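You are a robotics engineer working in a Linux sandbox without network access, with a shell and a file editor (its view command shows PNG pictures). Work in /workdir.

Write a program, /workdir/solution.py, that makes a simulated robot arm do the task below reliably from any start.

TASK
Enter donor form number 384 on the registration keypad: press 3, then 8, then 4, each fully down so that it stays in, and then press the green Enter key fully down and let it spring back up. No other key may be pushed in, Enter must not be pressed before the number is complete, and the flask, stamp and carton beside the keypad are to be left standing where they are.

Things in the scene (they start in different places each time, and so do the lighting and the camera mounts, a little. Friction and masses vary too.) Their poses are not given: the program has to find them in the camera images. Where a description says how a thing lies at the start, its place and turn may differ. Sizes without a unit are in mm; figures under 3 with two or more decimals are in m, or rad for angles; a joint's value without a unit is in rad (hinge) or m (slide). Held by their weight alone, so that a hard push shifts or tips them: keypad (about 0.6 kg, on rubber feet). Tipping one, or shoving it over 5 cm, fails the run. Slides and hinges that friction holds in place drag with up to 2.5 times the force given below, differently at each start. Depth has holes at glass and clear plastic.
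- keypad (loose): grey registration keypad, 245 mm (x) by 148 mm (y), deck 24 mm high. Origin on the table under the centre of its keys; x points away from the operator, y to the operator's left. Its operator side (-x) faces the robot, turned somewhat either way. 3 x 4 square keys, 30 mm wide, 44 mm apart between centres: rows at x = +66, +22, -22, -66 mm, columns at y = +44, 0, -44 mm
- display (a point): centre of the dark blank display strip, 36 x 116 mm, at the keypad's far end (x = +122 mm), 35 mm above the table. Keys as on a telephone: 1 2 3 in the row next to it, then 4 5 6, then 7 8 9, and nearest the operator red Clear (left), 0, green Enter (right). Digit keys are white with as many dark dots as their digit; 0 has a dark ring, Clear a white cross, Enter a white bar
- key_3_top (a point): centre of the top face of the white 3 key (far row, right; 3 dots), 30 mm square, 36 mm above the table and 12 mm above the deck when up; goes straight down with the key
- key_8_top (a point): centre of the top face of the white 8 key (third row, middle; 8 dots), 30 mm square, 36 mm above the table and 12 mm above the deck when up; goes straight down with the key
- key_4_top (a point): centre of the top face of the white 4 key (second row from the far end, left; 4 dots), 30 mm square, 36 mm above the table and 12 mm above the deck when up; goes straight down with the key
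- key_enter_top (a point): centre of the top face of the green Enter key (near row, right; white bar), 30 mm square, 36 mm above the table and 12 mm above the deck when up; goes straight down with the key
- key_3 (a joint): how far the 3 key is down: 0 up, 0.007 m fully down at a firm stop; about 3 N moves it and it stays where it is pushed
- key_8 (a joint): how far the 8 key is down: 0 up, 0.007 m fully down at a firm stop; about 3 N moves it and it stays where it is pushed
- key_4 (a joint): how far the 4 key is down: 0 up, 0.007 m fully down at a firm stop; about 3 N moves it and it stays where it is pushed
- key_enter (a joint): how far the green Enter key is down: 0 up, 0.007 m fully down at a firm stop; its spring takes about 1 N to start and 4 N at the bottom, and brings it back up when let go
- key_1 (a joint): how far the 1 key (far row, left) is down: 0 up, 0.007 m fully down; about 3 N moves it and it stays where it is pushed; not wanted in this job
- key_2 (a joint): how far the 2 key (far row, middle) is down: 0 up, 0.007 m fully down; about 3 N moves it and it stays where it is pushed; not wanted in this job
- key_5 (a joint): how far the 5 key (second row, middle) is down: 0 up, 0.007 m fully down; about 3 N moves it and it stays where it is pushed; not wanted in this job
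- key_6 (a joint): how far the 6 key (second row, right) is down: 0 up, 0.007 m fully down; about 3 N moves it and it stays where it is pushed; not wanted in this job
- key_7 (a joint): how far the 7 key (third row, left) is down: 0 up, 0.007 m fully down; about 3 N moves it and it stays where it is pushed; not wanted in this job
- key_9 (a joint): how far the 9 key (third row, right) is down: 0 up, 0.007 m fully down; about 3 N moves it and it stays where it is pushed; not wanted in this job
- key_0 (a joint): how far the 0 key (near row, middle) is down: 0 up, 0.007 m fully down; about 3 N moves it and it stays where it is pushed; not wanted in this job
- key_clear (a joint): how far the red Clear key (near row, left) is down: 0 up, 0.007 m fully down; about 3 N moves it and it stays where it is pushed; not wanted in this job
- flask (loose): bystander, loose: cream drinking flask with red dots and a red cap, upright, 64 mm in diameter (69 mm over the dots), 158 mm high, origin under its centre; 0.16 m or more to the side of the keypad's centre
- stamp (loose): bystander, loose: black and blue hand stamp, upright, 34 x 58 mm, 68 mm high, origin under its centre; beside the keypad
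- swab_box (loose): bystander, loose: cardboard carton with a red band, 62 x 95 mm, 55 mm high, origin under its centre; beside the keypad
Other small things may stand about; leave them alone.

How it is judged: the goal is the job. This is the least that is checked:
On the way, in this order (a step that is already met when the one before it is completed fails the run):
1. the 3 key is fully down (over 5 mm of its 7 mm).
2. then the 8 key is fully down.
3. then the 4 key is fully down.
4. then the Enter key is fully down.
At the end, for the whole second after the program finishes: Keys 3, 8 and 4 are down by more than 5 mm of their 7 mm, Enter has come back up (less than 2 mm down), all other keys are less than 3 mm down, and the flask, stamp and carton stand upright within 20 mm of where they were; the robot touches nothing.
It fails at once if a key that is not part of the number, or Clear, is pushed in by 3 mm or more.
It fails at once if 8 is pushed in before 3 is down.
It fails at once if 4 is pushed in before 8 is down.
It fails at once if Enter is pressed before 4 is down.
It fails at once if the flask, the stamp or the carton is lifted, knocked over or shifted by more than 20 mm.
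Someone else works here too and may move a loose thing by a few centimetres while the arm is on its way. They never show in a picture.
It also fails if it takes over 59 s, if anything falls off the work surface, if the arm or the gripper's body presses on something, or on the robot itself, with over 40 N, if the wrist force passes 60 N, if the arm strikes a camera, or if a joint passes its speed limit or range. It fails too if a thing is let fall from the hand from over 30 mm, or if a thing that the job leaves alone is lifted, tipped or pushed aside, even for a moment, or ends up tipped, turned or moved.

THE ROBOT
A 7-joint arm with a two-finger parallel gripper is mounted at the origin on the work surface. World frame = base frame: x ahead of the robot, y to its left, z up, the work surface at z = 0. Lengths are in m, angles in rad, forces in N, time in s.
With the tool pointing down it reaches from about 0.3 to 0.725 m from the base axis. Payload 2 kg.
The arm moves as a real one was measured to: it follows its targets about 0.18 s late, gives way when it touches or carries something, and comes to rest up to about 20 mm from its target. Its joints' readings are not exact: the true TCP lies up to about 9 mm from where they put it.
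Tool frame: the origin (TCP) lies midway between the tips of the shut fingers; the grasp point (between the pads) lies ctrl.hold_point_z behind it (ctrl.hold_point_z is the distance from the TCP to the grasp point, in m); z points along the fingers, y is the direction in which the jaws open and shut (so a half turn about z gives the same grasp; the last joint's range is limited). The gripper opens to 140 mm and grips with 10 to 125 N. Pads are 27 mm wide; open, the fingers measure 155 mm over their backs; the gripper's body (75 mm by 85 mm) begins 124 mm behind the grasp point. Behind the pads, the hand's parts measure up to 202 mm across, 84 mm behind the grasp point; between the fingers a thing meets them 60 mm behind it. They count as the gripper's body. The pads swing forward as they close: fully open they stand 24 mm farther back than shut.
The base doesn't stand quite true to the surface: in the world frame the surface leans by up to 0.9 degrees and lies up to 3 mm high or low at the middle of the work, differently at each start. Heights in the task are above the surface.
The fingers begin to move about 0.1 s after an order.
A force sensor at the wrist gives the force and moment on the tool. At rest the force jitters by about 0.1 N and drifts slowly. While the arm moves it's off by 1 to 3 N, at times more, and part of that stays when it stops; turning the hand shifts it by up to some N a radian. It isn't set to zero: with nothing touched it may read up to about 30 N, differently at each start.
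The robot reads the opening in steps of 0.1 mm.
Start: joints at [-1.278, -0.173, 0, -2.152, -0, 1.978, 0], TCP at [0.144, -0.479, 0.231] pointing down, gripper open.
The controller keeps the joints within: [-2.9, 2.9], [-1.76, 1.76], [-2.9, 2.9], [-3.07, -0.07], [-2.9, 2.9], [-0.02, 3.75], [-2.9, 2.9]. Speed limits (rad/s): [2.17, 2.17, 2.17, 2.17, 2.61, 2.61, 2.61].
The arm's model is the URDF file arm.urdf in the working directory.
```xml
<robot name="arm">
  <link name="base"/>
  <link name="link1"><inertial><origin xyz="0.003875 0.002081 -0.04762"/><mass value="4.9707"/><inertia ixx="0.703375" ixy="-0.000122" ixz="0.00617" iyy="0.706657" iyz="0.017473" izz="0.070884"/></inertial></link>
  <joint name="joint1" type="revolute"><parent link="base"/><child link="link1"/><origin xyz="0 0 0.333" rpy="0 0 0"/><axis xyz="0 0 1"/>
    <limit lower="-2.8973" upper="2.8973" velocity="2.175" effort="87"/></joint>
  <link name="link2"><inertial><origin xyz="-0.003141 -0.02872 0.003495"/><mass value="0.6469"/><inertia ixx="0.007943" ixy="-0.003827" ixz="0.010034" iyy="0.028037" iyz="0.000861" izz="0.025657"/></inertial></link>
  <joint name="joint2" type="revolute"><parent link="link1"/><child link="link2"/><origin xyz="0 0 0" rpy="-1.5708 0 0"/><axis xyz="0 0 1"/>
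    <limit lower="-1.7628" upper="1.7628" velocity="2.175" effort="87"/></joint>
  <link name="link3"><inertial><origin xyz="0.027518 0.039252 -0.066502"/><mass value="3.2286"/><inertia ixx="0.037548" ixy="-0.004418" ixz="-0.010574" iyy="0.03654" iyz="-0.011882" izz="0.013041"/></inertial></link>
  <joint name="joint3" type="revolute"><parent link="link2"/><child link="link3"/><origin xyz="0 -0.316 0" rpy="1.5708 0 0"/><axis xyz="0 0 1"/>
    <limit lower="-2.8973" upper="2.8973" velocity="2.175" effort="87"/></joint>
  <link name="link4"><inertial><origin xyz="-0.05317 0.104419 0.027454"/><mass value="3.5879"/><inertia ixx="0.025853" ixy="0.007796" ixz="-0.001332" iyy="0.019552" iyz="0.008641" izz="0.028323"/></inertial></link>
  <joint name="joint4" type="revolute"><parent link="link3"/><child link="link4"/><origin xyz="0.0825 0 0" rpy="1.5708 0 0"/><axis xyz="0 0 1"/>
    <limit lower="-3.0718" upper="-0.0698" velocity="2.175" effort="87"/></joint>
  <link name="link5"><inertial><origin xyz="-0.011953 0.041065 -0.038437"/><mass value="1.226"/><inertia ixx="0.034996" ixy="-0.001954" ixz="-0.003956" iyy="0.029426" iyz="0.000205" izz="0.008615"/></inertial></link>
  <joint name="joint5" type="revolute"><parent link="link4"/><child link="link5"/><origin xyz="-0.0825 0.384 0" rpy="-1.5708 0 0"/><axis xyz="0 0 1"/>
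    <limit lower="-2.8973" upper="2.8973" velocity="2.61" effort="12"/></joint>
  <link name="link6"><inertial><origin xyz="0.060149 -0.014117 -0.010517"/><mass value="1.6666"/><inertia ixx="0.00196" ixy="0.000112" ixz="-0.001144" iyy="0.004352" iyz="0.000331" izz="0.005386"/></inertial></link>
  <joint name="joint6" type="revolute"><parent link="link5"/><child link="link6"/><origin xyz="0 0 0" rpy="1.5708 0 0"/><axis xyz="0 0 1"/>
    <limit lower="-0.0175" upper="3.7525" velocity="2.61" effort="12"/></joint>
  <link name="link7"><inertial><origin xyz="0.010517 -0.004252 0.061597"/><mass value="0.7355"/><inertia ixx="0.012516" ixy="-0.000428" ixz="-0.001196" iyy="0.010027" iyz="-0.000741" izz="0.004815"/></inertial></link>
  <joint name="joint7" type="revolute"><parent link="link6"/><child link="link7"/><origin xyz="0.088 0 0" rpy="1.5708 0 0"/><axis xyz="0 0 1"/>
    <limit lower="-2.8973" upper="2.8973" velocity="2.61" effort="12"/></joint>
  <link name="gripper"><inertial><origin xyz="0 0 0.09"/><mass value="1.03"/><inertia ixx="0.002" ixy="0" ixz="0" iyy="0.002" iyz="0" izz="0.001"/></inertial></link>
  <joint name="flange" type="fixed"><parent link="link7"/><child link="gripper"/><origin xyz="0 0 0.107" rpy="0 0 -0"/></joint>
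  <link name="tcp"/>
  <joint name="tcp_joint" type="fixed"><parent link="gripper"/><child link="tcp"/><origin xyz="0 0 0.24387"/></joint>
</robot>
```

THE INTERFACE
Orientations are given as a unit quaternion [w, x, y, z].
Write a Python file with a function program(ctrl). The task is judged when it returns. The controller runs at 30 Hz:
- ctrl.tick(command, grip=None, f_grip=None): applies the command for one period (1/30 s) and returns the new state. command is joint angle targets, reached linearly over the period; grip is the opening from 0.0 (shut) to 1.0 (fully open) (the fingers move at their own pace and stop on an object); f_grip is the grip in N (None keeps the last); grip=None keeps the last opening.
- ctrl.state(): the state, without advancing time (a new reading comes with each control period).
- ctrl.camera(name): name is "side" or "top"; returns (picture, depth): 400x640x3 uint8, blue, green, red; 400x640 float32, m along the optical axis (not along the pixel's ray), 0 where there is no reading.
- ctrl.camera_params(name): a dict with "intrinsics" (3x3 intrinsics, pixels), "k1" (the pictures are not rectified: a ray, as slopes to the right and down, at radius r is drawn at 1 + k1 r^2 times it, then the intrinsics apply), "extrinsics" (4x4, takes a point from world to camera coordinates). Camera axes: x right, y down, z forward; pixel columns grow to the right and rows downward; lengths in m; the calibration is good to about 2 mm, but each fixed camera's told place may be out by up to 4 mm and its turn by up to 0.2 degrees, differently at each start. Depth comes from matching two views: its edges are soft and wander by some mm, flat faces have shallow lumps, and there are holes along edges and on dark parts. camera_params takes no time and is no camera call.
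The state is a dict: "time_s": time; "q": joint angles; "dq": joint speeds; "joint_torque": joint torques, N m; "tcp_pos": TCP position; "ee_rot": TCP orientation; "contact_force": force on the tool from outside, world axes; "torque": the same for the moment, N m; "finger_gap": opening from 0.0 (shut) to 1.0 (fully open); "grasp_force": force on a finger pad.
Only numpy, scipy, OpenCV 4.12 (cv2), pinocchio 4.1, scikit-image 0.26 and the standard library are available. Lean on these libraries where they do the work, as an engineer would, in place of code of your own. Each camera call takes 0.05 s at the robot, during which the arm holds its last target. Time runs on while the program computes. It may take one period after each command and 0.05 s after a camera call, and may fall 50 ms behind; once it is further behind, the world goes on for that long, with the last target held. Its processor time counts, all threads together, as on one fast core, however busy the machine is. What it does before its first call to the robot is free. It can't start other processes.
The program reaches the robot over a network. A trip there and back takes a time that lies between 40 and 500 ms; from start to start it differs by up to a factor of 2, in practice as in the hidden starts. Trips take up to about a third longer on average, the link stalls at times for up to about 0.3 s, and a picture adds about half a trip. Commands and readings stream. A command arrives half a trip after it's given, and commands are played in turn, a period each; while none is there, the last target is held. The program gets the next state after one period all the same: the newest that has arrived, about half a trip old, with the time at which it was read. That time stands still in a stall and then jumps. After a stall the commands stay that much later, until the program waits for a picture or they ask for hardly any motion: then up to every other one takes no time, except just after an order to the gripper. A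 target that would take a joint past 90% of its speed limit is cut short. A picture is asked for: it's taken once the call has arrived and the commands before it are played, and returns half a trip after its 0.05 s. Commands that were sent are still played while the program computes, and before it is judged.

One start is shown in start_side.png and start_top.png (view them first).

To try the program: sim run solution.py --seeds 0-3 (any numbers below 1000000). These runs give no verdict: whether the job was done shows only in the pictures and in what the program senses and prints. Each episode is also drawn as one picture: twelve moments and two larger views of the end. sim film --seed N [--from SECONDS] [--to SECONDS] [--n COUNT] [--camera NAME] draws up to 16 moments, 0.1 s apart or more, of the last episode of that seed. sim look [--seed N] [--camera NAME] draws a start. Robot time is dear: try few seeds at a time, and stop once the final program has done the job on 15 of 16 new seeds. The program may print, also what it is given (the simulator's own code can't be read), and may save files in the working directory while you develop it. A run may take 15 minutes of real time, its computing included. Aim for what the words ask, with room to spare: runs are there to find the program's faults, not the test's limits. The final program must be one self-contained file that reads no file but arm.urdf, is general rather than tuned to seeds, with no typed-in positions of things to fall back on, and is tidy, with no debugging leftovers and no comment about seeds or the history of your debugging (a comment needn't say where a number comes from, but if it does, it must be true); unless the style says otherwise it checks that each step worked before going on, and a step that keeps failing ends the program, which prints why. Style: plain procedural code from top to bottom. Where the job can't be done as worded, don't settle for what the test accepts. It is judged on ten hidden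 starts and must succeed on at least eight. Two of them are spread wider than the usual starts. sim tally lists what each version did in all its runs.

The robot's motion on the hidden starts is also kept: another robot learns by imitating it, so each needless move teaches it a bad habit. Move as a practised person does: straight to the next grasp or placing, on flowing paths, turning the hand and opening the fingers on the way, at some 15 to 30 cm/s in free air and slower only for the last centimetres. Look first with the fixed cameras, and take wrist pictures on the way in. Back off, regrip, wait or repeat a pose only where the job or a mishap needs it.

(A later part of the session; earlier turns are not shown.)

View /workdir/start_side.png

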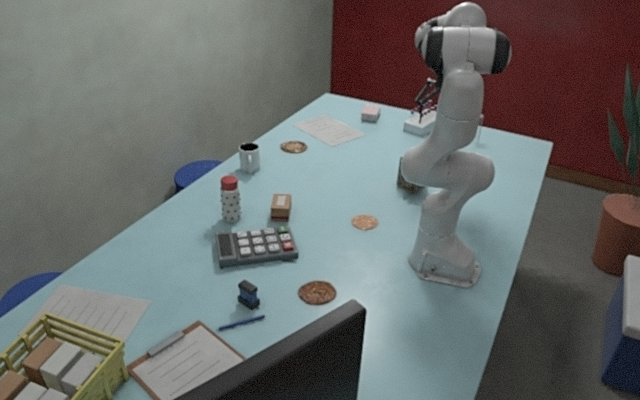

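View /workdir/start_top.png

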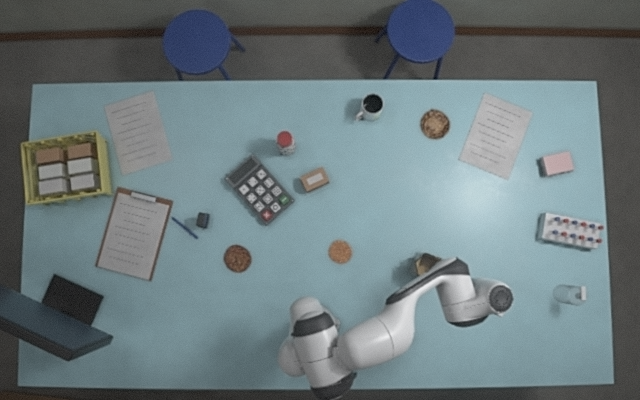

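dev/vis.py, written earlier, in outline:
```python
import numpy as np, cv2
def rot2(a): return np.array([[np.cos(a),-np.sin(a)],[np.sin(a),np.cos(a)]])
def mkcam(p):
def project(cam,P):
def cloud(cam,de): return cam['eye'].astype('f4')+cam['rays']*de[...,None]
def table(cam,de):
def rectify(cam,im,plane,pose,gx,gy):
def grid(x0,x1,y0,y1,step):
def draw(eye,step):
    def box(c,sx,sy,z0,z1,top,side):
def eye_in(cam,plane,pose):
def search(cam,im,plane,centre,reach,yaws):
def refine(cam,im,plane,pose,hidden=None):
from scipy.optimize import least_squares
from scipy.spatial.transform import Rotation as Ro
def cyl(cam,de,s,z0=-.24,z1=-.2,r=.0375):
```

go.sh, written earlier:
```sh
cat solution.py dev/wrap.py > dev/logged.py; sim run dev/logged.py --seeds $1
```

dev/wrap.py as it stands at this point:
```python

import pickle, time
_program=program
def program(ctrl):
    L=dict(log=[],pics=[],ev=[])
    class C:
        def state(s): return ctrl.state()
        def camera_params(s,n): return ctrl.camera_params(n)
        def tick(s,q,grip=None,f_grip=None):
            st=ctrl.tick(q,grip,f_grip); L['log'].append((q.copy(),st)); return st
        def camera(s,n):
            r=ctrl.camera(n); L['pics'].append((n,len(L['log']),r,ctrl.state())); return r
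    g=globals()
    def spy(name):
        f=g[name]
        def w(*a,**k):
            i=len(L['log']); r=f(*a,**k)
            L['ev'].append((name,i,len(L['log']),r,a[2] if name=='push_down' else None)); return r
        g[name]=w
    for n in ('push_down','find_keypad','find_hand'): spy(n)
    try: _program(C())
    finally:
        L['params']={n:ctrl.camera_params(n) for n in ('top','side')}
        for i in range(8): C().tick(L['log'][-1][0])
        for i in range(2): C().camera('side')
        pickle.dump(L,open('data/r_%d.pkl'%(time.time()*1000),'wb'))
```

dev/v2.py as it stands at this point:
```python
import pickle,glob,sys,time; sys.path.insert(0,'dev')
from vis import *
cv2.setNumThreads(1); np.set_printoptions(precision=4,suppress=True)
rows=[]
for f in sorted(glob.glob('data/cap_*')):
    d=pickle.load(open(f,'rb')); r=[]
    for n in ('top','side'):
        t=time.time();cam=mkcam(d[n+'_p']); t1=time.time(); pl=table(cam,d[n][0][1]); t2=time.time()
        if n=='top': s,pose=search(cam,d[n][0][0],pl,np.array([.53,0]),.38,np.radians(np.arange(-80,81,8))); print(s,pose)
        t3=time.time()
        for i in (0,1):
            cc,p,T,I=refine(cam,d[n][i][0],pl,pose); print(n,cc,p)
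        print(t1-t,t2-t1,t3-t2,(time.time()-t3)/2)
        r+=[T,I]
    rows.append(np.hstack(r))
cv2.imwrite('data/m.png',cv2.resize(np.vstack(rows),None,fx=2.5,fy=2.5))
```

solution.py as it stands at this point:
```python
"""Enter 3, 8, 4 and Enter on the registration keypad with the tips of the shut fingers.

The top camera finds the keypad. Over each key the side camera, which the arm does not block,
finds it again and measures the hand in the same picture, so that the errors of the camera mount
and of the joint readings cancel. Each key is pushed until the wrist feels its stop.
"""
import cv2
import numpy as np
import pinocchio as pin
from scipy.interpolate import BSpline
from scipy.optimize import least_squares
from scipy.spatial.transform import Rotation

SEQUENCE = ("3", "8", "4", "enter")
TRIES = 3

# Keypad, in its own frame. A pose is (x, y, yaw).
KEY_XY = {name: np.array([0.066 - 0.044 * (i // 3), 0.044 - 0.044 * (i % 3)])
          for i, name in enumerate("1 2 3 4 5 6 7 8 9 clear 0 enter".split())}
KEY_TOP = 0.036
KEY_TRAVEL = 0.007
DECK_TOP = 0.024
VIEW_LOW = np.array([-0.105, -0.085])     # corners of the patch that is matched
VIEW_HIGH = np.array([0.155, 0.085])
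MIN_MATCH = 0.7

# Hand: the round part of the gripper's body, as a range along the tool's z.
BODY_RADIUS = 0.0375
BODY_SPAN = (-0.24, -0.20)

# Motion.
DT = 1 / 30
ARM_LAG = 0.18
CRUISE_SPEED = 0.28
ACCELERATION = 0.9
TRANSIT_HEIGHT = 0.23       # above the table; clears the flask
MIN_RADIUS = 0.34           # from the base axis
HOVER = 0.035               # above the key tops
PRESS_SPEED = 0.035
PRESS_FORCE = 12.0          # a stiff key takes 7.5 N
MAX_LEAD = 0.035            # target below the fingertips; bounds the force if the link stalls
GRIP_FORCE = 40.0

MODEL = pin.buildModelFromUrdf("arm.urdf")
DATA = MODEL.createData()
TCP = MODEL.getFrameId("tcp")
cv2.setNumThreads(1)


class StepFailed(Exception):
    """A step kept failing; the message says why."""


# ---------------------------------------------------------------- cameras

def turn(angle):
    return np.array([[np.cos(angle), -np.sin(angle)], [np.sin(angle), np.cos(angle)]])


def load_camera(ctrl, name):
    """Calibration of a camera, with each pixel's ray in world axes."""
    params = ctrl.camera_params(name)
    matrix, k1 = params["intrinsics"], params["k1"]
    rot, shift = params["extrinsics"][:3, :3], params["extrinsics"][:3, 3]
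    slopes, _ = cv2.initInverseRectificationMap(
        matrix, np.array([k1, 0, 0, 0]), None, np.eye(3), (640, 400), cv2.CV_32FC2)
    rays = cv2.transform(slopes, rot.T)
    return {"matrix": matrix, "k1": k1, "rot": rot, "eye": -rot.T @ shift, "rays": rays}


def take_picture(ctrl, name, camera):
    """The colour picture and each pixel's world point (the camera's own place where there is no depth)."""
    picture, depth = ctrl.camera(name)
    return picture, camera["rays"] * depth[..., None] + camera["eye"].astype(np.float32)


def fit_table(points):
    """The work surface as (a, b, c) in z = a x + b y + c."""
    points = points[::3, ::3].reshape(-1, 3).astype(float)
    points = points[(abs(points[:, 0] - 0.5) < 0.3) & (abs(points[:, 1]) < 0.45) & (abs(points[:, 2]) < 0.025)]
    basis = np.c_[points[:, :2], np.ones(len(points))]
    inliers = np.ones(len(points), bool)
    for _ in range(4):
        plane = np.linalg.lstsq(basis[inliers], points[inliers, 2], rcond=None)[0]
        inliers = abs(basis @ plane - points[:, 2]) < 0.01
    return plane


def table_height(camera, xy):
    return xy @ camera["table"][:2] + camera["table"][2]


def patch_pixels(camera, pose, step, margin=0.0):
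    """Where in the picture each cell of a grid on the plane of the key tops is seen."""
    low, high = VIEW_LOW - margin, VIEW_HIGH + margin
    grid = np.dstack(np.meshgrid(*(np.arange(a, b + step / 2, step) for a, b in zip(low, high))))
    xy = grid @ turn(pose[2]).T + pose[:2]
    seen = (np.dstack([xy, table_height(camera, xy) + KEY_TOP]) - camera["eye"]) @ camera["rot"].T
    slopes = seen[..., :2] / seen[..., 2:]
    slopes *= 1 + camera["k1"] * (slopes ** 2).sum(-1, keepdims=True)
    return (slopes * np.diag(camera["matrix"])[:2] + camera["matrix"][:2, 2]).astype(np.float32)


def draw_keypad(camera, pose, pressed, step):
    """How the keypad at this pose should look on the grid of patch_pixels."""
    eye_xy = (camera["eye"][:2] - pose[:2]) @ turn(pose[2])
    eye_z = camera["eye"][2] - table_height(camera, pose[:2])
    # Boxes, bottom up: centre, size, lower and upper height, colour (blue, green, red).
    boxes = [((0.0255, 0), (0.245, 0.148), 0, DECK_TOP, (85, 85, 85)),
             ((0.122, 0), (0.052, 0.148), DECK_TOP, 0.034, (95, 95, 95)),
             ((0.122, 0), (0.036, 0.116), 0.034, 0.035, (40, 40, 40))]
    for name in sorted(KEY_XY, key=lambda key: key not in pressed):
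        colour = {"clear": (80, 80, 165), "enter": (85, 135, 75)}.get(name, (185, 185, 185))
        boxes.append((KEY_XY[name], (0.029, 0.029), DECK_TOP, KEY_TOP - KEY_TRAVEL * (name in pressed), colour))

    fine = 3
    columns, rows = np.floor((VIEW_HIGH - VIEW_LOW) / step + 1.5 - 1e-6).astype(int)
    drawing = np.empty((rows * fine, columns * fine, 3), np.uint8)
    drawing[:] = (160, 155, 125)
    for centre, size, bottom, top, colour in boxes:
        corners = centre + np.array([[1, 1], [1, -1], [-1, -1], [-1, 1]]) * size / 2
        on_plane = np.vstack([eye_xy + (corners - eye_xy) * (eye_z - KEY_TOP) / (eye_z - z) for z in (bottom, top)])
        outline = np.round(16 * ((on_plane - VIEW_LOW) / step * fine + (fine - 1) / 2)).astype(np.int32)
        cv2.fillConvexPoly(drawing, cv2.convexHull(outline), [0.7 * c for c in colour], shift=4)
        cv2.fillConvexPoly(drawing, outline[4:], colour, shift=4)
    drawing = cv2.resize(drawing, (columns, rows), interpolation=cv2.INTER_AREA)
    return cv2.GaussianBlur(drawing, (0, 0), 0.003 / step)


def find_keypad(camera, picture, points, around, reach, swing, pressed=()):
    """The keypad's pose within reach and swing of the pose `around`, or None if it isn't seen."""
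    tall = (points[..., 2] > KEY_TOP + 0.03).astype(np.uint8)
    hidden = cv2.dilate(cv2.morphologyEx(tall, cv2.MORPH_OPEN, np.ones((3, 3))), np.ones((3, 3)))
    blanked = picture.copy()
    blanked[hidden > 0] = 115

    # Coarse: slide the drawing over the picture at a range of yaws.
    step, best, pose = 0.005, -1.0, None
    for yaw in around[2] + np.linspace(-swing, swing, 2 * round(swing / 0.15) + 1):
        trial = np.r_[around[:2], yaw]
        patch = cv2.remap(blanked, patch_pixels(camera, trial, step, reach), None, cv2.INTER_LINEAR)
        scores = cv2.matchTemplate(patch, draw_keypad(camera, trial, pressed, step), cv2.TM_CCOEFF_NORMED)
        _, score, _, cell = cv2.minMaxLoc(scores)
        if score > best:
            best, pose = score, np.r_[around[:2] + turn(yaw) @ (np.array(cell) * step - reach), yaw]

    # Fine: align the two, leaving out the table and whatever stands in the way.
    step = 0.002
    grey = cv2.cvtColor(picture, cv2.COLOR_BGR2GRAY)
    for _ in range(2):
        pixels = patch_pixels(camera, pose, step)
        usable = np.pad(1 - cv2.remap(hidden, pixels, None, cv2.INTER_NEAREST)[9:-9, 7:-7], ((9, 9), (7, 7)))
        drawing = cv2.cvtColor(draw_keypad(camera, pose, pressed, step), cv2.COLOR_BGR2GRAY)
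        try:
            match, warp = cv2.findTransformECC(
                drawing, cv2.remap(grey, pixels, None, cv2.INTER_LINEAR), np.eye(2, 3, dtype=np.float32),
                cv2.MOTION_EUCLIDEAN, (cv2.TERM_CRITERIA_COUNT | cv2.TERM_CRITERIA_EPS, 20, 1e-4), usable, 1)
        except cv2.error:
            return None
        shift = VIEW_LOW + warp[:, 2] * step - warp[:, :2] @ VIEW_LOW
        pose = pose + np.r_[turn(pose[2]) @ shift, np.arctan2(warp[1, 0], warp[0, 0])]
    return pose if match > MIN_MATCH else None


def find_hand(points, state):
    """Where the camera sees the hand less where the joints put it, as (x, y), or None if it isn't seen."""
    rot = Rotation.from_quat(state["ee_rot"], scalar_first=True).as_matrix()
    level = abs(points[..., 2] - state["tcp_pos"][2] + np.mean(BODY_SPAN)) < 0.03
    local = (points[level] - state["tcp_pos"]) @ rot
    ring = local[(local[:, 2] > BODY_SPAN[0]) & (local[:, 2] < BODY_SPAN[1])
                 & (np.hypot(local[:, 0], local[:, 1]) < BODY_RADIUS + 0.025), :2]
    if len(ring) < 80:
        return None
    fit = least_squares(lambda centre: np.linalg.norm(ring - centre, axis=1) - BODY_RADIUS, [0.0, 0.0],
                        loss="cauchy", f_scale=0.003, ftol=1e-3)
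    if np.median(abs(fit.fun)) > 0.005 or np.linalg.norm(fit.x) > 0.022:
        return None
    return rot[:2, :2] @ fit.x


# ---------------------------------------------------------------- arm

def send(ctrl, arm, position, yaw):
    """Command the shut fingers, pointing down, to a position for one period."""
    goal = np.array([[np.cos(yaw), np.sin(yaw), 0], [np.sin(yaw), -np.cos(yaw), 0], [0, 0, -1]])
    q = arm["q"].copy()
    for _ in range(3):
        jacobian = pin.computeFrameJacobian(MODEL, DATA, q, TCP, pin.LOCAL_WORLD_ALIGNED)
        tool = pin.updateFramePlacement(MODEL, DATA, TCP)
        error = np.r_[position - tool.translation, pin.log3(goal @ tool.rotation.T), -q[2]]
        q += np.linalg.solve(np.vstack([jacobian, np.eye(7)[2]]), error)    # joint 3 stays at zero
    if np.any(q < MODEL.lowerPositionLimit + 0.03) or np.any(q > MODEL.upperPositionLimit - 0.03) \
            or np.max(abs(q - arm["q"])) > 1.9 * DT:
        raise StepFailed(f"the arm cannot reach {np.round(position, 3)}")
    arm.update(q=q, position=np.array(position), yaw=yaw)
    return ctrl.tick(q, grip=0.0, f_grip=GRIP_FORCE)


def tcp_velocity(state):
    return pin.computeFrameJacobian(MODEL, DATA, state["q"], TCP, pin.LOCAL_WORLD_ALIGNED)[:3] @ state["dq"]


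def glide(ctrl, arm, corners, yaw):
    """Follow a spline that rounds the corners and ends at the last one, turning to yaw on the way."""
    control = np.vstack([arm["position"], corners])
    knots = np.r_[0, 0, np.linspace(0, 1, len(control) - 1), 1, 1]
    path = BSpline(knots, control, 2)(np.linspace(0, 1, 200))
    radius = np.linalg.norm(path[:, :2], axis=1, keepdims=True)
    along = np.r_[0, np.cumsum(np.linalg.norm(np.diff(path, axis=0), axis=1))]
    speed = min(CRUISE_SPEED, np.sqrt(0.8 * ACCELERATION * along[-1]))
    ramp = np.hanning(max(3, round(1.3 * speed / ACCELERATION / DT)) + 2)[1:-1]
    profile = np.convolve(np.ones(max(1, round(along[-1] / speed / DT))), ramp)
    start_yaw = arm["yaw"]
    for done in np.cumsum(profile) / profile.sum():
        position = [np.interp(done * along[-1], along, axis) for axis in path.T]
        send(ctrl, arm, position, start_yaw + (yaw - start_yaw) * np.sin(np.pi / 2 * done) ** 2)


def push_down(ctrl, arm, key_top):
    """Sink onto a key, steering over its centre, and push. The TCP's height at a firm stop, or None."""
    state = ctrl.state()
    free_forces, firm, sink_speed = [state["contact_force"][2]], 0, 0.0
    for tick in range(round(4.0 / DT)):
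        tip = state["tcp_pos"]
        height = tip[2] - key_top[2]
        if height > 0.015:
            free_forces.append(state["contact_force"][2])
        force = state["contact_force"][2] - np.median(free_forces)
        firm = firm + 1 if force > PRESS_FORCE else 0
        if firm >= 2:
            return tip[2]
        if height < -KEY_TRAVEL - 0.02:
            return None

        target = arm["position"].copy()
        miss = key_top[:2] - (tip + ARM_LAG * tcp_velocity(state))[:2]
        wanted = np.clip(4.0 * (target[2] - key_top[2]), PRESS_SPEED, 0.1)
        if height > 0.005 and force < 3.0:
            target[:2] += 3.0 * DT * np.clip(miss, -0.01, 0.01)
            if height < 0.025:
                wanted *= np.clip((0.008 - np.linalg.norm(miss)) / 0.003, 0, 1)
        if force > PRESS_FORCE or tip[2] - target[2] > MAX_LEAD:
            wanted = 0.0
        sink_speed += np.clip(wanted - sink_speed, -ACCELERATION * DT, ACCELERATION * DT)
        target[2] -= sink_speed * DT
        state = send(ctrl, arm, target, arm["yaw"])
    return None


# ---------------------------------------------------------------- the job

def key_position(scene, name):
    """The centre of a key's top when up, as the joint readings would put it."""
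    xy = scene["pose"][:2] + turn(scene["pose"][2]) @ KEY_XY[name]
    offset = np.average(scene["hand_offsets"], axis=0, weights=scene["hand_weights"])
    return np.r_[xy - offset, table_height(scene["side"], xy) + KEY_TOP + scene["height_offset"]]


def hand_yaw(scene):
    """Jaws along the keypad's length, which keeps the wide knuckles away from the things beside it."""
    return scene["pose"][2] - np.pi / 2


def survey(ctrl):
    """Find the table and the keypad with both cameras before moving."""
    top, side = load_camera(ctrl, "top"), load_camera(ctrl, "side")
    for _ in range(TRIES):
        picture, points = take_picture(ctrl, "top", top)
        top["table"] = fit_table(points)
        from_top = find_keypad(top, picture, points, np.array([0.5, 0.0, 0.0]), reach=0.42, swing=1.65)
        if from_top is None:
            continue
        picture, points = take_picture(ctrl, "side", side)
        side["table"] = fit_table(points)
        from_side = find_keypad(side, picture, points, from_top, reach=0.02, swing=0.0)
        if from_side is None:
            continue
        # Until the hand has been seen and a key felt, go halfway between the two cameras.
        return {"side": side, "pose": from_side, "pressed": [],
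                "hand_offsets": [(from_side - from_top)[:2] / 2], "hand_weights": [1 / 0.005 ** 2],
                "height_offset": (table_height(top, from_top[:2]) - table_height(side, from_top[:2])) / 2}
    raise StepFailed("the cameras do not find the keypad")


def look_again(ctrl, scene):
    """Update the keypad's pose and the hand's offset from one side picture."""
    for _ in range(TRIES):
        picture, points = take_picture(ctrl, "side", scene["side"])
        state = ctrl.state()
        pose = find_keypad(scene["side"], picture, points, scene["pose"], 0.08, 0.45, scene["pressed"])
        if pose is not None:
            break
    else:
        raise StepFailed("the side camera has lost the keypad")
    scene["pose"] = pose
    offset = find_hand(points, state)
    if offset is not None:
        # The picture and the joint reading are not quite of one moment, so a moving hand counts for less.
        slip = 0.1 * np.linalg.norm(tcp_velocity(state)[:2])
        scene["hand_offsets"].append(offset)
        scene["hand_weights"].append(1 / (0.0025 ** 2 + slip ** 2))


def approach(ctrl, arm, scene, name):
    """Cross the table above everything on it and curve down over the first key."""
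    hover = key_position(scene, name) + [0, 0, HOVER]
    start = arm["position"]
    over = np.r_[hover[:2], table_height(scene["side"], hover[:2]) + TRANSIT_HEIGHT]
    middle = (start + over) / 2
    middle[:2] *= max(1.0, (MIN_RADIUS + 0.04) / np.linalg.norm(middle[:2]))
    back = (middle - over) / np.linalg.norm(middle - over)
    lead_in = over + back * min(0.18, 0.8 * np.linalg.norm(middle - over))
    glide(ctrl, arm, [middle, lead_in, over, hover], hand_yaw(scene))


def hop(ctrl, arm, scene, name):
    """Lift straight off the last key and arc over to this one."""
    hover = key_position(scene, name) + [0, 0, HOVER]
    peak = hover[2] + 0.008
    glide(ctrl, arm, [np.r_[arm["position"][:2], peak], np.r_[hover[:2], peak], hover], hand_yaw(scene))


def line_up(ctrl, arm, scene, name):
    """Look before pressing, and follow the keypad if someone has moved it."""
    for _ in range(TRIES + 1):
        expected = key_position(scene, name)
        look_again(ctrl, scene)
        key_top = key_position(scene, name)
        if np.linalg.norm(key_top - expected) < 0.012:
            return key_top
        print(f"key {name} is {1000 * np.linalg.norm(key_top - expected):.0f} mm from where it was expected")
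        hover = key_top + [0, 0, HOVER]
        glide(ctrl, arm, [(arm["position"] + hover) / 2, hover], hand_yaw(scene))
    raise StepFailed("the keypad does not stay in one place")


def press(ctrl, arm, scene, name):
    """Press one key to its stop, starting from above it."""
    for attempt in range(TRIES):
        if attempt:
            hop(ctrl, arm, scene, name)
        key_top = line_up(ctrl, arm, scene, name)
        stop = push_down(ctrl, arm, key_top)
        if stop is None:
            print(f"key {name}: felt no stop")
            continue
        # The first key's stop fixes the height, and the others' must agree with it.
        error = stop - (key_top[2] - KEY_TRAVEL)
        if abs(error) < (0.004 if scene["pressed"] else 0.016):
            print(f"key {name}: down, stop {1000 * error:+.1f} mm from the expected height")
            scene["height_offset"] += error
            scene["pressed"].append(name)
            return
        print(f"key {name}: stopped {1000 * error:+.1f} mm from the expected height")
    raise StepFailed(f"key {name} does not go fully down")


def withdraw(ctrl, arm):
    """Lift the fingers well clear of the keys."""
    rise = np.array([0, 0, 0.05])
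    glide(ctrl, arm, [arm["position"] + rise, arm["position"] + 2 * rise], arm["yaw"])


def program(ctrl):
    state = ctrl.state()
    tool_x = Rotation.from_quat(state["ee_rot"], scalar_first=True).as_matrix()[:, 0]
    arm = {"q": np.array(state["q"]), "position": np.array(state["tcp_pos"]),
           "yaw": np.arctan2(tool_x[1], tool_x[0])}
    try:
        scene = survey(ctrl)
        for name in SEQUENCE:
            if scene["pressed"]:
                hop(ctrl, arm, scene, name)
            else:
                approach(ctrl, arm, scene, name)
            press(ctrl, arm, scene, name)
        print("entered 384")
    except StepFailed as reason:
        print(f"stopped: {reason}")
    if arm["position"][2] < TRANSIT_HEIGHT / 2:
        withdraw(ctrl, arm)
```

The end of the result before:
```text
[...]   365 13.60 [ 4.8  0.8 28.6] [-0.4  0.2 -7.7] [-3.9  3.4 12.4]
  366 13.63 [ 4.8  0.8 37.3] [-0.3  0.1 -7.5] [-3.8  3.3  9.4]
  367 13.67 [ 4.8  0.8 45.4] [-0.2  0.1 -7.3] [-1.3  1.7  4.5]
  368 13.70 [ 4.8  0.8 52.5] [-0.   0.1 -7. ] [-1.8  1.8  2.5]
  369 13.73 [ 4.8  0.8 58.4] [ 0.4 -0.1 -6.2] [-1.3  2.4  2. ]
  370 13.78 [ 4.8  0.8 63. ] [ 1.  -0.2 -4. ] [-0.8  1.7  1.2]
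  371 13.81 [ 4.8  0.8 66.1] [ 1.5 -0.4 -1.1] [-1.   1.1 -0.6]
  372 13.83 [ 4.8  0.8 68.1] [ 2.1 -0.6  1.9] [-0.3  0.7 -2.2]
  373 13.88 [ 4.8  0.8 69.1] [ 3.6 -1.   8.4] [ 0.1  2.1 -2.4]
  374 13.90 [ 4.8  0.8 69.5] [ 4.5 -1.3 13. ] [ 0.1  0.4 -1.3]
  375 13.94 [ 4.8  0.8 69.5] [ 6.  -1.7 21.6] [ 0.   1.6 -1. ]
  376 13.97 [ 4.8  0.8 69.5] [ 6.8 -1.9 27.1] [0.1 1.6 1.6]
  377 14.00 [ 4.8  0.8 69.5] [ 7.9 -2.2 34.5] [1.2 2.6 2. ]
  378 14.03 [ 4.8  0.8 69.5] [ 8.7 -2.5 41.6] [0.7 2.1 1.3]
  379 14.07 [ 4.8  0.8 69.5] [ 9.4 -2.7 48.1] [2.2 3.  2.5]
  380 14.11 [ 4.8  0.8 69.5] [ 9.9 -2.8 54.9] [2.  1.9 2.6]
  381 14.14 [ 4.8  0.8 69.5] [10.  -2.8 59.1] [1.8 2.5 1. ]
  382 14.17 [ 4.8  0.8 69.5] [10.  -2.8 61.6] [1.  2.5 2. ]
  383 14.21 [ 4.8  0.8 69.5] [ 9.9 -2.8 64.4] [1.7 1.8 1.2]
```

```bash
cd /workdir; python - <<'E'
s=open('solution.py').read()
def rep(a,b):
    global s
    assert s.count(a)==1,a
    s=s.replace(a,b)
rep('''HOVER = 0.035               # above the key tops
PRESS_SPEED = 0.035
''','''FIRST_HOVER = 0.042         # above the key tops, before their height has been felt
HOVER = 0.026
HOP_HEIGHT = 0.042
SINK_SPEED = 0.12
PRESS_SPEED = 0.045
''')
rep('''    free_forces, firm, sink_speed = [state["contact_force"][2]], 0, 0.0
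    for tick in range(round(4.0 / DT)):
        tip = state["tcp_pos"]
''','''    free_forces, firm, sink_speed = [state["contact_force"][2]], 0, 0.0
    for _ in range(round(4.0 / DT)):
        tip, velocity = state["tcp_pos"], tcp_velocity(state)
''')
rep('''firm + 1 if force > PRESS_FORCE else 0''','''firm + 1 if force > PRESS_FORCE and abs(velocity[2]) < 0.01 else 0''')
rep('''(tip + ARM_LAG * tcp_velocity(state))[:2]
        wanted = np.clip(4.0 * (target[2] - key_top[2]), PRESS_SPEED, 0.1)''','''(tip + ARM_LAG * velocity)[:2]
        wanted = np.clip(6.0 * (target[2] - key_top[2] + KEY_TRAVEL), PRESS_SPEED, SINK_SPEED)''')
rep('''            if height < 0.025:
                wanted *= np.clip((0.008 - np.linalg.norm(miss)) / 0.003, 0, 1)
''','''            if target[2] < key_top[2] + 0.018:      # no lower until over the centre
                wanted *= np.clip((0.008 - np.linalg.norm(miss)) / 0.003, 0, 1)
''')
rep('''    hover = key_position(scene, name) + [0, 0, HOVER]
    start =''','''    hover = hover_position(scene, name)
    start =''')
rep('''    hover = key_position(scene, name) + [0, 0, HOVER]
    peak = hover[2] + 0.008
    glide(ctrl, arm, [np.r_[arm["position"][:2], peak], np.r_[hover[:2], peak], hover], hand_yaw(scene))
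''','''    hover, here = hover_position(scene, name), arm["position"]
    peak = hover[2] - HOVER + HOP_HEIGHT
    corners = [np.r_[here[:2], (here[2] + peak) / 2], np.r_[here[:2], peak], np.r_[hover[:2], peak], hover]
    glide(ctrl, arm, corners, hand_yaw(scene))
''')
rep('''        hover = key_top + [0, 0, HOVER]
''','''        hover = hover_position(scene, name)
''')
rep('''def hand_yaw(scene):''','''def hover_position(scene, name):
    return key_position(scene, name) + [0, 0, HOVER if scene["pressed"] else FIRST_HOVER]


def hand_yaw(scene):''')
rep('''    radius = np.linalg.norm(path[:, :2], axis=1, keepdims=True)
''','')
open('solution.py','w').write(s)
w=open('dev/wrap.py').read()
w=w.replace("else None)); return r","else None))\n            if name=='push_down' and BOTTOM: L.setdefault('bottom',[]).append((ctrl.camera('side'),ctrl.state()))\n            return r").replace("_program=program","_program=program\nBOTTOM=True")
open('dev/wrap.py','w').write(w)
E
cat > dev/chk.py <<'E'
import pickle,glob,sys,time; sys.path.insert(0,'.'); sys.path.insert(0,'dev')
from solution import *
import vis
np.set_printoptions(precision=1,suppress=True,linewidth=220)
rows=[]
for f in sorted(glob.glob('data/r_*'))[-int(sys.argv[1]):]:
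    L=pickle.load(open(f,'rb'))
    class C:
        def camera_params(s,n): return L['params'][n]
    cam=load_camera(C(),'side'); vc=vis.mkcam(L['params']['side'])
    pts=lambda de: cam['rays']*de[...,None]+cam['eye'].astype('f4')
    S=[p for p in L['pics'] if p[0]=='side']; cam['table']=fit_table(pts(S[0][2][1]))
    poses=[e[3] for e in L['ev'] if e[0]=='find_keypad']; ok=[p for p in poses if p is not None]
    print(f,'pose',ok[1]*1e3,'lost',len(poses)-len(ok),'moves',[ '%.0f'%(np.linalg.norm((b-a)[:2])*1e3) for a,b in zip(ok,ok[1:])],'hand',*[None if e[3] is None else e[3]*1e3 for e in L['ev'] if e[0]=='find_hand'])
    P=[e for e in L['ev'] if e[0]=='push_down']
    print('   servo miss',*[(L['log'][e[2]-1][1]['tcp_pos']-e[4])[:2]*1e3 for e in P],'ticks',[e[2]-e[1] for e in P])
    pe=find_keypad(cam,S[-1][2][0],pts(S[-1][2][1]),ok[-1],.02,0,['3','8','4'])
    if pe is None: pe=ok[-1]; print('END LOST')
    step=.001
    A=cv2.remap(S[0][2][0],patch_pixels(cam,ok[1],step,.02),None,cv2.INTER_CUBIC)
    B=cv2.remap(cv2.addWeighted(S[-1][2][0],.5,S[-2][2][0],.5,0),patch_pixels(cam,pe,step,.02),None,cv2.INTER_CUBIC)
    e=(cam['eye'][:2]-pe[:2])@turn(pe[2])/(cam['eye'][2]-.036); out={}
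    for k,c in KEY_XY.items():
        u=(c-VIEW_LOW+.02)/step; ds=np.arange(-3,10,.5)
        a=cv2.getRectSubPix(A,(34,34),tuple(u)).astype(float)
        out[k]=ds[np.argmin([((cv2.getRectSubPix(B,(34,34),tuple(u+e*d)).astype(float)-a).std((0,1))).sum() for d in ds])]
    print('   key depth',' '.join('%s:%.1f'%kv for kv in out.items()))
    r=[A,B]
    for k,((im,de),s) in zip(SEQUENCE,L.get('bottom',[])):
        xy=pe[:2]+turn(pe[2])@KEY_XY[k]; c=np.r_[xy,table_height(cam,xy)+.029]
        s2=dict(s,tcp_pos=c); t,mx=vis.tipfit(vc,im,s2)
        ray=c+cam['rot'][0]*t[0]+cam['rot'][1]*t[1]-cam['eye']; hit=cam['eye']+ray*(c[2]-cam['eye'][2])/ray[2]
        print('   tip on',k,(hit-c)[:2]@turn(pe[2])*1e3,'%.2f'%mx,end='')
        u,v=vis.project(vc,c); r.append(cv2.resize(cv2.getRectSubPix(im,(35,35),(float(u),float(v))),(A.shape[0],)*2,interpolation=cv2.INTER_CUBIC))
    print()
    r=np.hstack(r); rows.append(np.pad(r,((0,0),(0,max(0,1500-r.shape[1])),(0,0)))[:,:1500 if 'bottom' in L else 602])
if rows[0].shape[1]<1000:
    rows+= [rows[0]*0]*(len(rows)%2); rows=[np.hstack(rows[i:i+2]) for i in range(0,len(rows),2)]
cv2.imwrite('data/m.png',np.vstack(rows))
E
bash dev/go.sh 4-9 | grep -v drawn; python dev/chk.py 6
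```

View /workdir/data/m.png

```text
seed 4: ran (16.85 s, 0.22 s of it while the program computed)
  peaks (forces smoothed over 0.04 s; joint_speed as a share of its limit): {'wrist_N': 22.05, 'joint_speed': 0.45}
  printed:
    key 3: down, stop +6.5 mm from the expected height
    key 8: down, stop -0.7 mm from the expected height
    key 4: down, stop +0.5 mm from the expected height
    key enter: down, stop -1.1 mm from the expected height
    entered 384
seed 5: ran (16.2 s, 0.32 s of it while the program computed)
  peaks (forces smoothed over 0.04 s; joint_speed as a share of its limit): {'wrist_N': 22.44, 'joint_speed': 0.46}
  printed:
    key 3: down, stop +4.0 mm from the expected height
    key 8: down, stop -0.5 mm from the expected height
    key 4: down, stop +0.5 mm from the expected height
    key enter: down, stop -1.1 mm from the expected height
    entered 384
seed 6: ran (15.32 s, 0.26 s of it while the program computed)
  peaks (forces smoothed over 0.04 s; joint_speed as a share of its limit): {'wrist_N': 20.1, 'joint_speed': 0.39}
  printed:
    key 3: down, stop -0.7 mm from the expected height
    key 8: down, stop -0.2 mm from the expected height
    key 4: down, stop +0.0 mm from the expected height
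    key enter: down, stop -0.2 mm from the expected height
    entered 384
seed 7: ran (16.15 s, 0.25 s of it while the program computed)
  peaks (forces smoothed over 0.04 s; joint_speed as a share of its limit): {'wrist_N': 21.05, 'joint_speed': 0.48}
  printed:
    key 3: down, stop +2.3 mm from the expected height
    key 8: down, stop -0.2 mm from the expected height
    key 4: down, stop +0.6 mm from the expected height
    key enter: down, stop -1.2 mm from the expected height
    entered 384
seed 8: ran (16.22 s, 0.27 s of it while the program computed)
  peaks (forces smoothed over 0.04 s; joint_speed as a share of its limit): {'wrist_N': 21.91, 'joint_speed': 0.37}
  printed:
    key 3: down, stop +0.8 mm from the expected height
    key 8: down, stop -0.9 mm from the expected height
    key 4: down, stop +0.5 mm from the expected height
    key enter: down, stop -1.1 mm from the expected height
    entered 384
seed 9: ran (15.88 s, 0.27 s of it while the program computed)
  peaks (forces smoothed over 0.04 s; joint_speed as a share of its limit): {'wrist_N': 20.88, 'joint_speed': 0.43}
  printed:
    key 3: down, stop +8.5 mm from the expected height
    key 8: down, stop -0.9 mm from the expected height
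    key 4: down, stop +0.2 mm from the expected height
    key enter: down, stop -0.3 mm from the expected height
    entered 384
6 run
data/r_1799214799246.pkl pose [ 588.3   50.3 -838.3] lost 0 moves ['6', '0', '0', '0', '3'] hand [-2.6  4. ] [ 2.4 -7.2] [-8.1  6.4] [-2.8  2.7]
   servo miss [-0.7 -0.1] [-1.1 -1.9] [-2.2  0. ] [-2.3 -1. ] ticks [36, 33, 42, 37]
   key depth 1:0.5 2:0.0 3:-3.0 4:7.0 5:0.5 6:4.0 7:0.5 8:5.5 9:0.0 clear:0.5 0:0.5 enter:0.5
   tip on 3 [-4.2 -5. ] 0.70   tip on 8 [-3.6 -8.3] 0.78   tip on 4 [-5.5 -5.5] 0.80   tip on enter [-14.4  -4.2] 0.71
data/r_1799214799829.pkl pose [ 589.9    4.3 -421.1] lost 0 moves ['3', '1', '1', '0', '2'] hand [-3.8 -1.6] [ 2.8 -9.4] [-13.3  -6.9] [9.3 2.2]
   servo miss [-0.1 -1. ] [-1.4 -0.3] [-0.2 -0.6] [-1.  -0.5] ticks [42, 34, 45, 34]
   key depth 1:-1.0 2:0.0 3:7.5 4:7.0 5:-0.5 6:0.0 7:0.5 8:6.0 9:0.5 clear:0.0 0:1.0 enter:0.5
   tip on 3 [-5.1  4.3] 0.69   tip on 8 [-7.4 -1.6] 0.68   tip on 4 [-2.7 -1.5] 0.65   tip on enter [-13.8  11.7] 0.75
data/r_1799214800077.pkl pose [ 464.5 -126.5 -304.7] lost 0 moves ['8', '0', '0', '1', '1'] hand [-9.3  1.5] [ 3.2 -4.2] [-11.4  -0.9] [10.6  6.8]
   servo miss [-0.9  1.8] [0.3 0.1] [0.1 0.1] [-0.6 -0.3] ticks [38, 30, 40, 26]
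   key depth 1:0.0 2:0.0 3:7.0 4:5.0 5:0.5 6:0.5 7:-0.5 8:4.5 9:0.0 clear:0.5 0:0.5 enter:0.0
   tip on 3 [-2.3 10.3] 0.59   tip on 8 [1.4 3.6] 0.64   tip on 4 [ 4.8 -0.6] 0.51   tip on enter [0.6 6.6] 0.61
data/r_1799214802350.pkl pose [ 527.1  210.1 -386.6] lost 0 moves ['3', '0', '0', '1', '2'] hand [-2.4 -1.2] [ 7.4 -7.6] [-8.2 -4.1] [11.9  6.1]
   servo miss [-1.1  0.1] [-0.8 -2. ] [-2.1 -1.4] [-0.5 -0.3] ticks [34, 34, 43, 33]
   key depth 1:0.0 2:0.5 3:6.5 4:6.0 5:1.0 6:0.0 7:0.0 8:6.5 9:1.0 clear:0.0 0:0.0 enter:0.0
   tip on 3 [-2.7 -1.3] 0.78   tip on 8 [-5.1 -5.6] 0.86   tip on 4 [-5.6 -4.6] 0.90   tip on enter [-13.1   6.6] 0.79
data/r_1799214852852.pkl pose [509.9 208.5 305.4] lost 0 moves ['2', '0', '0', '1', '1'] hand [-7.4 -5.1] [ 4.1 -5.4] [ -6.9 -13.3] [-0.6  3.2]
   servo miss [-3.  -0.7] [-0.6 -0.2] [-1.4 -1.4] [-0.7 -0.9] ticks [37, 31, 40, 33]
   key depth 1:0.5 2:-1.0 3:7.0 4:6.5 5:-0.5 6:0.0 7:-0.5 8:6.0 9:1.0 clear:0.5 0:1.0 enter:1.0
   tip on 3 [  5.5 -32.6] 0.86   tip on 8 [  5.  -27.5] 0.81   tip on 4 [  4.7 -25.5] 0.82   tip on enter [  4.  -26.4] 0.84
data/r_1799214853424.pkl pose [561.2 -47.3 298.3] lost 0 moves ['7', '0', '1', '0', '2'] hand [1.7 4.7] [15.1  1.7] [ 1.8 -8. ] [11.4  8.6]
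   servo miss [0.3 0. ] [-0.3 -0.6] [-3.3 -1.6] [-2.  0.] ticks [33, 32, 38, 33]
   key depth 1:0.0 2:0.0 3:6.5 4:5.5 5:1.0 6:0.5 7:0.0 8:7.0 9:0.5 clear:0.0 0:0.5 enter:0.0
   tip on 3 [ 2.5 -6.5] 0.78   tip on 8 [ 0.2 -4. ] 0.83   tip on 4 [-5.6  5.1] 0.78   tip on enter [-1.1 -1.7] 0.84
```

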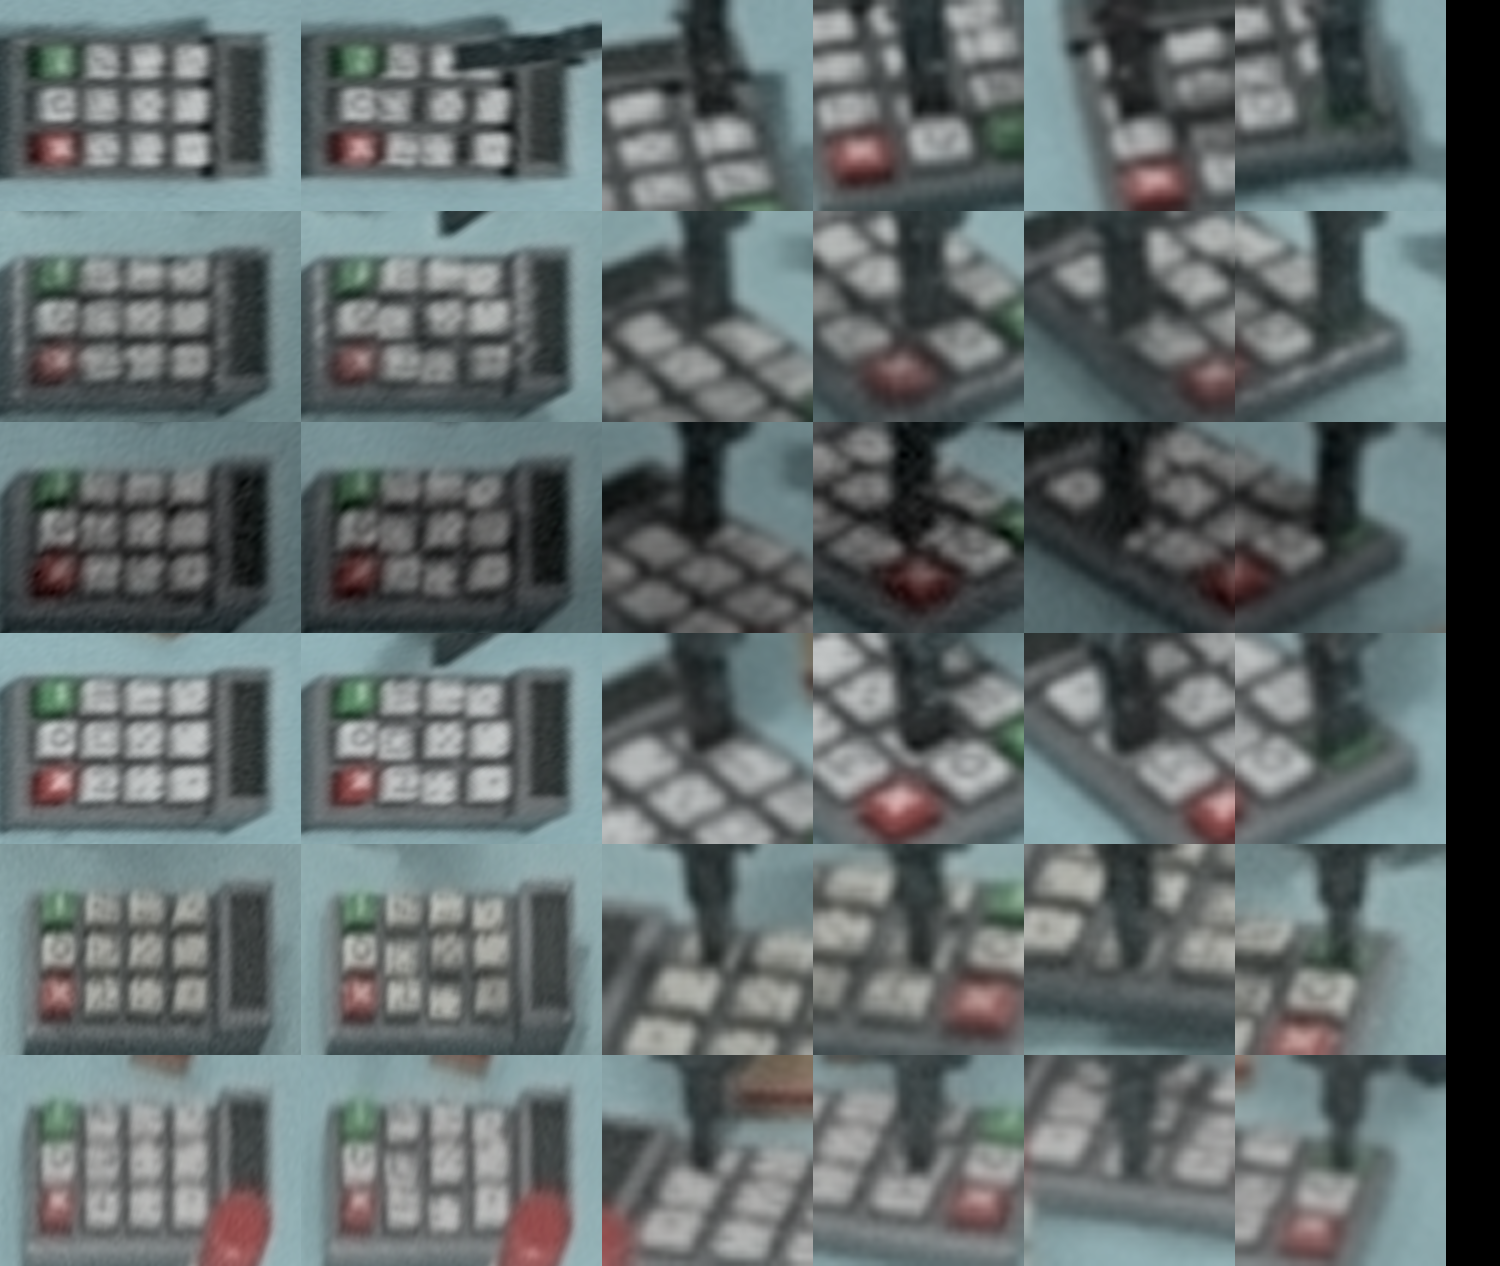

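```bash
cd /workdir; cat > dev/a5.py <<'E'
import pickle,glob,sys,time; sys.path.insert(0,'.'); sys.path.insert(0,'dev')
from solution import *
np.set_printoptions(precision=1,suppress=True,linewidth=220)
for f in sorted(glob.glob('data/r_*'))[-int(sys.argv[1]):]:
    L=pickle.load(open(f,'rb'))
    class C:
        def camera_params(s,n): return L['params'][n]
    cam=load_camera(C(),'side')
    pts=lambda de: cam['rays']*de[...,None]+cam['eye'].astype('f4')
    S=[p for p in L['pics'] if p[0]=='side']
    poses=[e[3] for e in L['ev'] if e[0]=='find_keypad']
    F=lambda de,s:(lambda r:r*1e3 if r is not None else None)(find_hand(pts(de),s))
    print('prior',(poses[1]-poses[0])[:2]*500,'rest',*[F(de,s) for (im,de),s in L.get('bottom',[])],'end',F(S[-1][2][1],S[-1][3]))
    for n,i,(im,de),s in S[1:5]:
        v=tcp_velocity(s); print('    dt %.3f'%(s['time_s']-L['log'][i-1][1]['time_s']),'v',v*1e3,F(de,s),F(de,dict(s,tcp_pos=s['tcp_pos']-.1*v)))
E
python dev/a5.py 6
```

```text
prior [-1.4  2.7] rest [-3.5  3.3] [-1.3  3.9] [-2.9  3.8] [-2.   0.5] end [-3.9  4.9]
    dt 0.208 v [ -1.1  -2.8 -70.5] [-2.6  4. ] [-3.   3.5]
    dt 0.208 v [-57.1  24.6 -50.9] [ 2.4 -7.2] [-3.6 -4.7]
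    dt 0.208 v [  22.5  -10.7 -103.1] [-8.1  6.4] [-7.2  4.4]
    dt 0.558 v [-15.9  -0.8 -26. ] [-2.8  2.7] [-4.7  2.6]
prior [-1.6 -0.7] rest [-7.7 -0.8] [-5.8  2.1] [-7.8  2.4] [-7.3  1.3] end [-8.3 -2.3]
    dt 0.250 v [ -0.7   1.  -53.9] [-3.8 -1.6] [-3.9 -1.4]
    dt 0.267 v [-61.1   0.2 -48.5] [ 2.8 -9.4] [-3.1 -9.7]
    dt 0.267 v [ 11.2  19.2 -99.1] [-13.3  -6.9] [-12.2  -5.3]
    dt 0.258 v [-76.5   1.9 -38.8] [9.3 2.2] [1.6 2. ]
prior [-0.9  3.9] rest [-5.4  3.2] [-11.3   2. ] [-4.1  5.9] [-1.4  7.3] end [-2.8  6.3]
    dt 0.258 v [  0.8  -0.4 -44.5] [-9.3  1.5] [-9.6  1.7]
    dt 0.242 v [-78.9  28.5 -38.4] [ 3.2 -4.2] [-5.  -1.5]
    dt 0.258 v [ -7.9  25.7 -76.4] [-11.4  -0.9] [-11.7   2.7]
    dt 0.242 v [-50.2  21.8 -31.1] [10.6  6.8] [5.5 9.2]
prior [0.4 1.2] rest [-5.8 -0.4] [ 0. -0.] [-2.2 -0.8] [-1.  -3.1] end [-2.7 -0.5]
    dt 0.267 v [ -1.2  -2.9 -79.8] [-2.4 -1.2] [-1.6 -0.9]
    dt 0.200 v [-52.1  -2.8 -51.6] [ 7.4 -7.6] [ 1.9 -7.9]
    dt 0.208 v [  12.7    4.2 -100.8] [-8.2 -4.1] [-7.2 -3.7]
    dt 0.192 v [-87.  -36.2 -39.8] [11.9  6.1] [3.4 2.7]
prior [-1.   0.6] rest [-8.4 -5.2] [-6.2 -5. ] [-4.2 -6.2] [-6.9 -3. ] end [-6.  -4.9]
    dt 0.392 v [ -0.7   1.  -88.8] [-7.4 -5.1] [-7.5 -4.3]
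    dt 0.167 v [-93.4 -19.9 -48.2] [ 4.1 -5.4] [-4.5 -6.9]
    dt 0.175 v [-19.1  42.8 -84.1] [ -6.9 -13.3] [-7.9 -8.4]
    dt 0.183 v [-67.5 -32.8 -41.5] [-0.6  3.2] [-7.4  0. ]
prior [-0.8  3.2] rest [0.8 5.4] [-1.3  3.1] [1.1 2. ] [4.9 1.5] end [1.4 3.4]
    dt 0.258 v [ -0.7   0.5 -56.5] [1.7 4.7] [2.  4.6]
    dt 0.233 v [-89.4  13.7 -45.4] [15.1  1.7] [6.5 3.3]
    dt 0.233 v [-25.1  42.5 -55. ] [ 1.8 -8. ] [-0.6 -3.5]
    dt 0.233 v [-40.1   1.8 -43.9] [11.4  8.6] [6.5 8.1]
```

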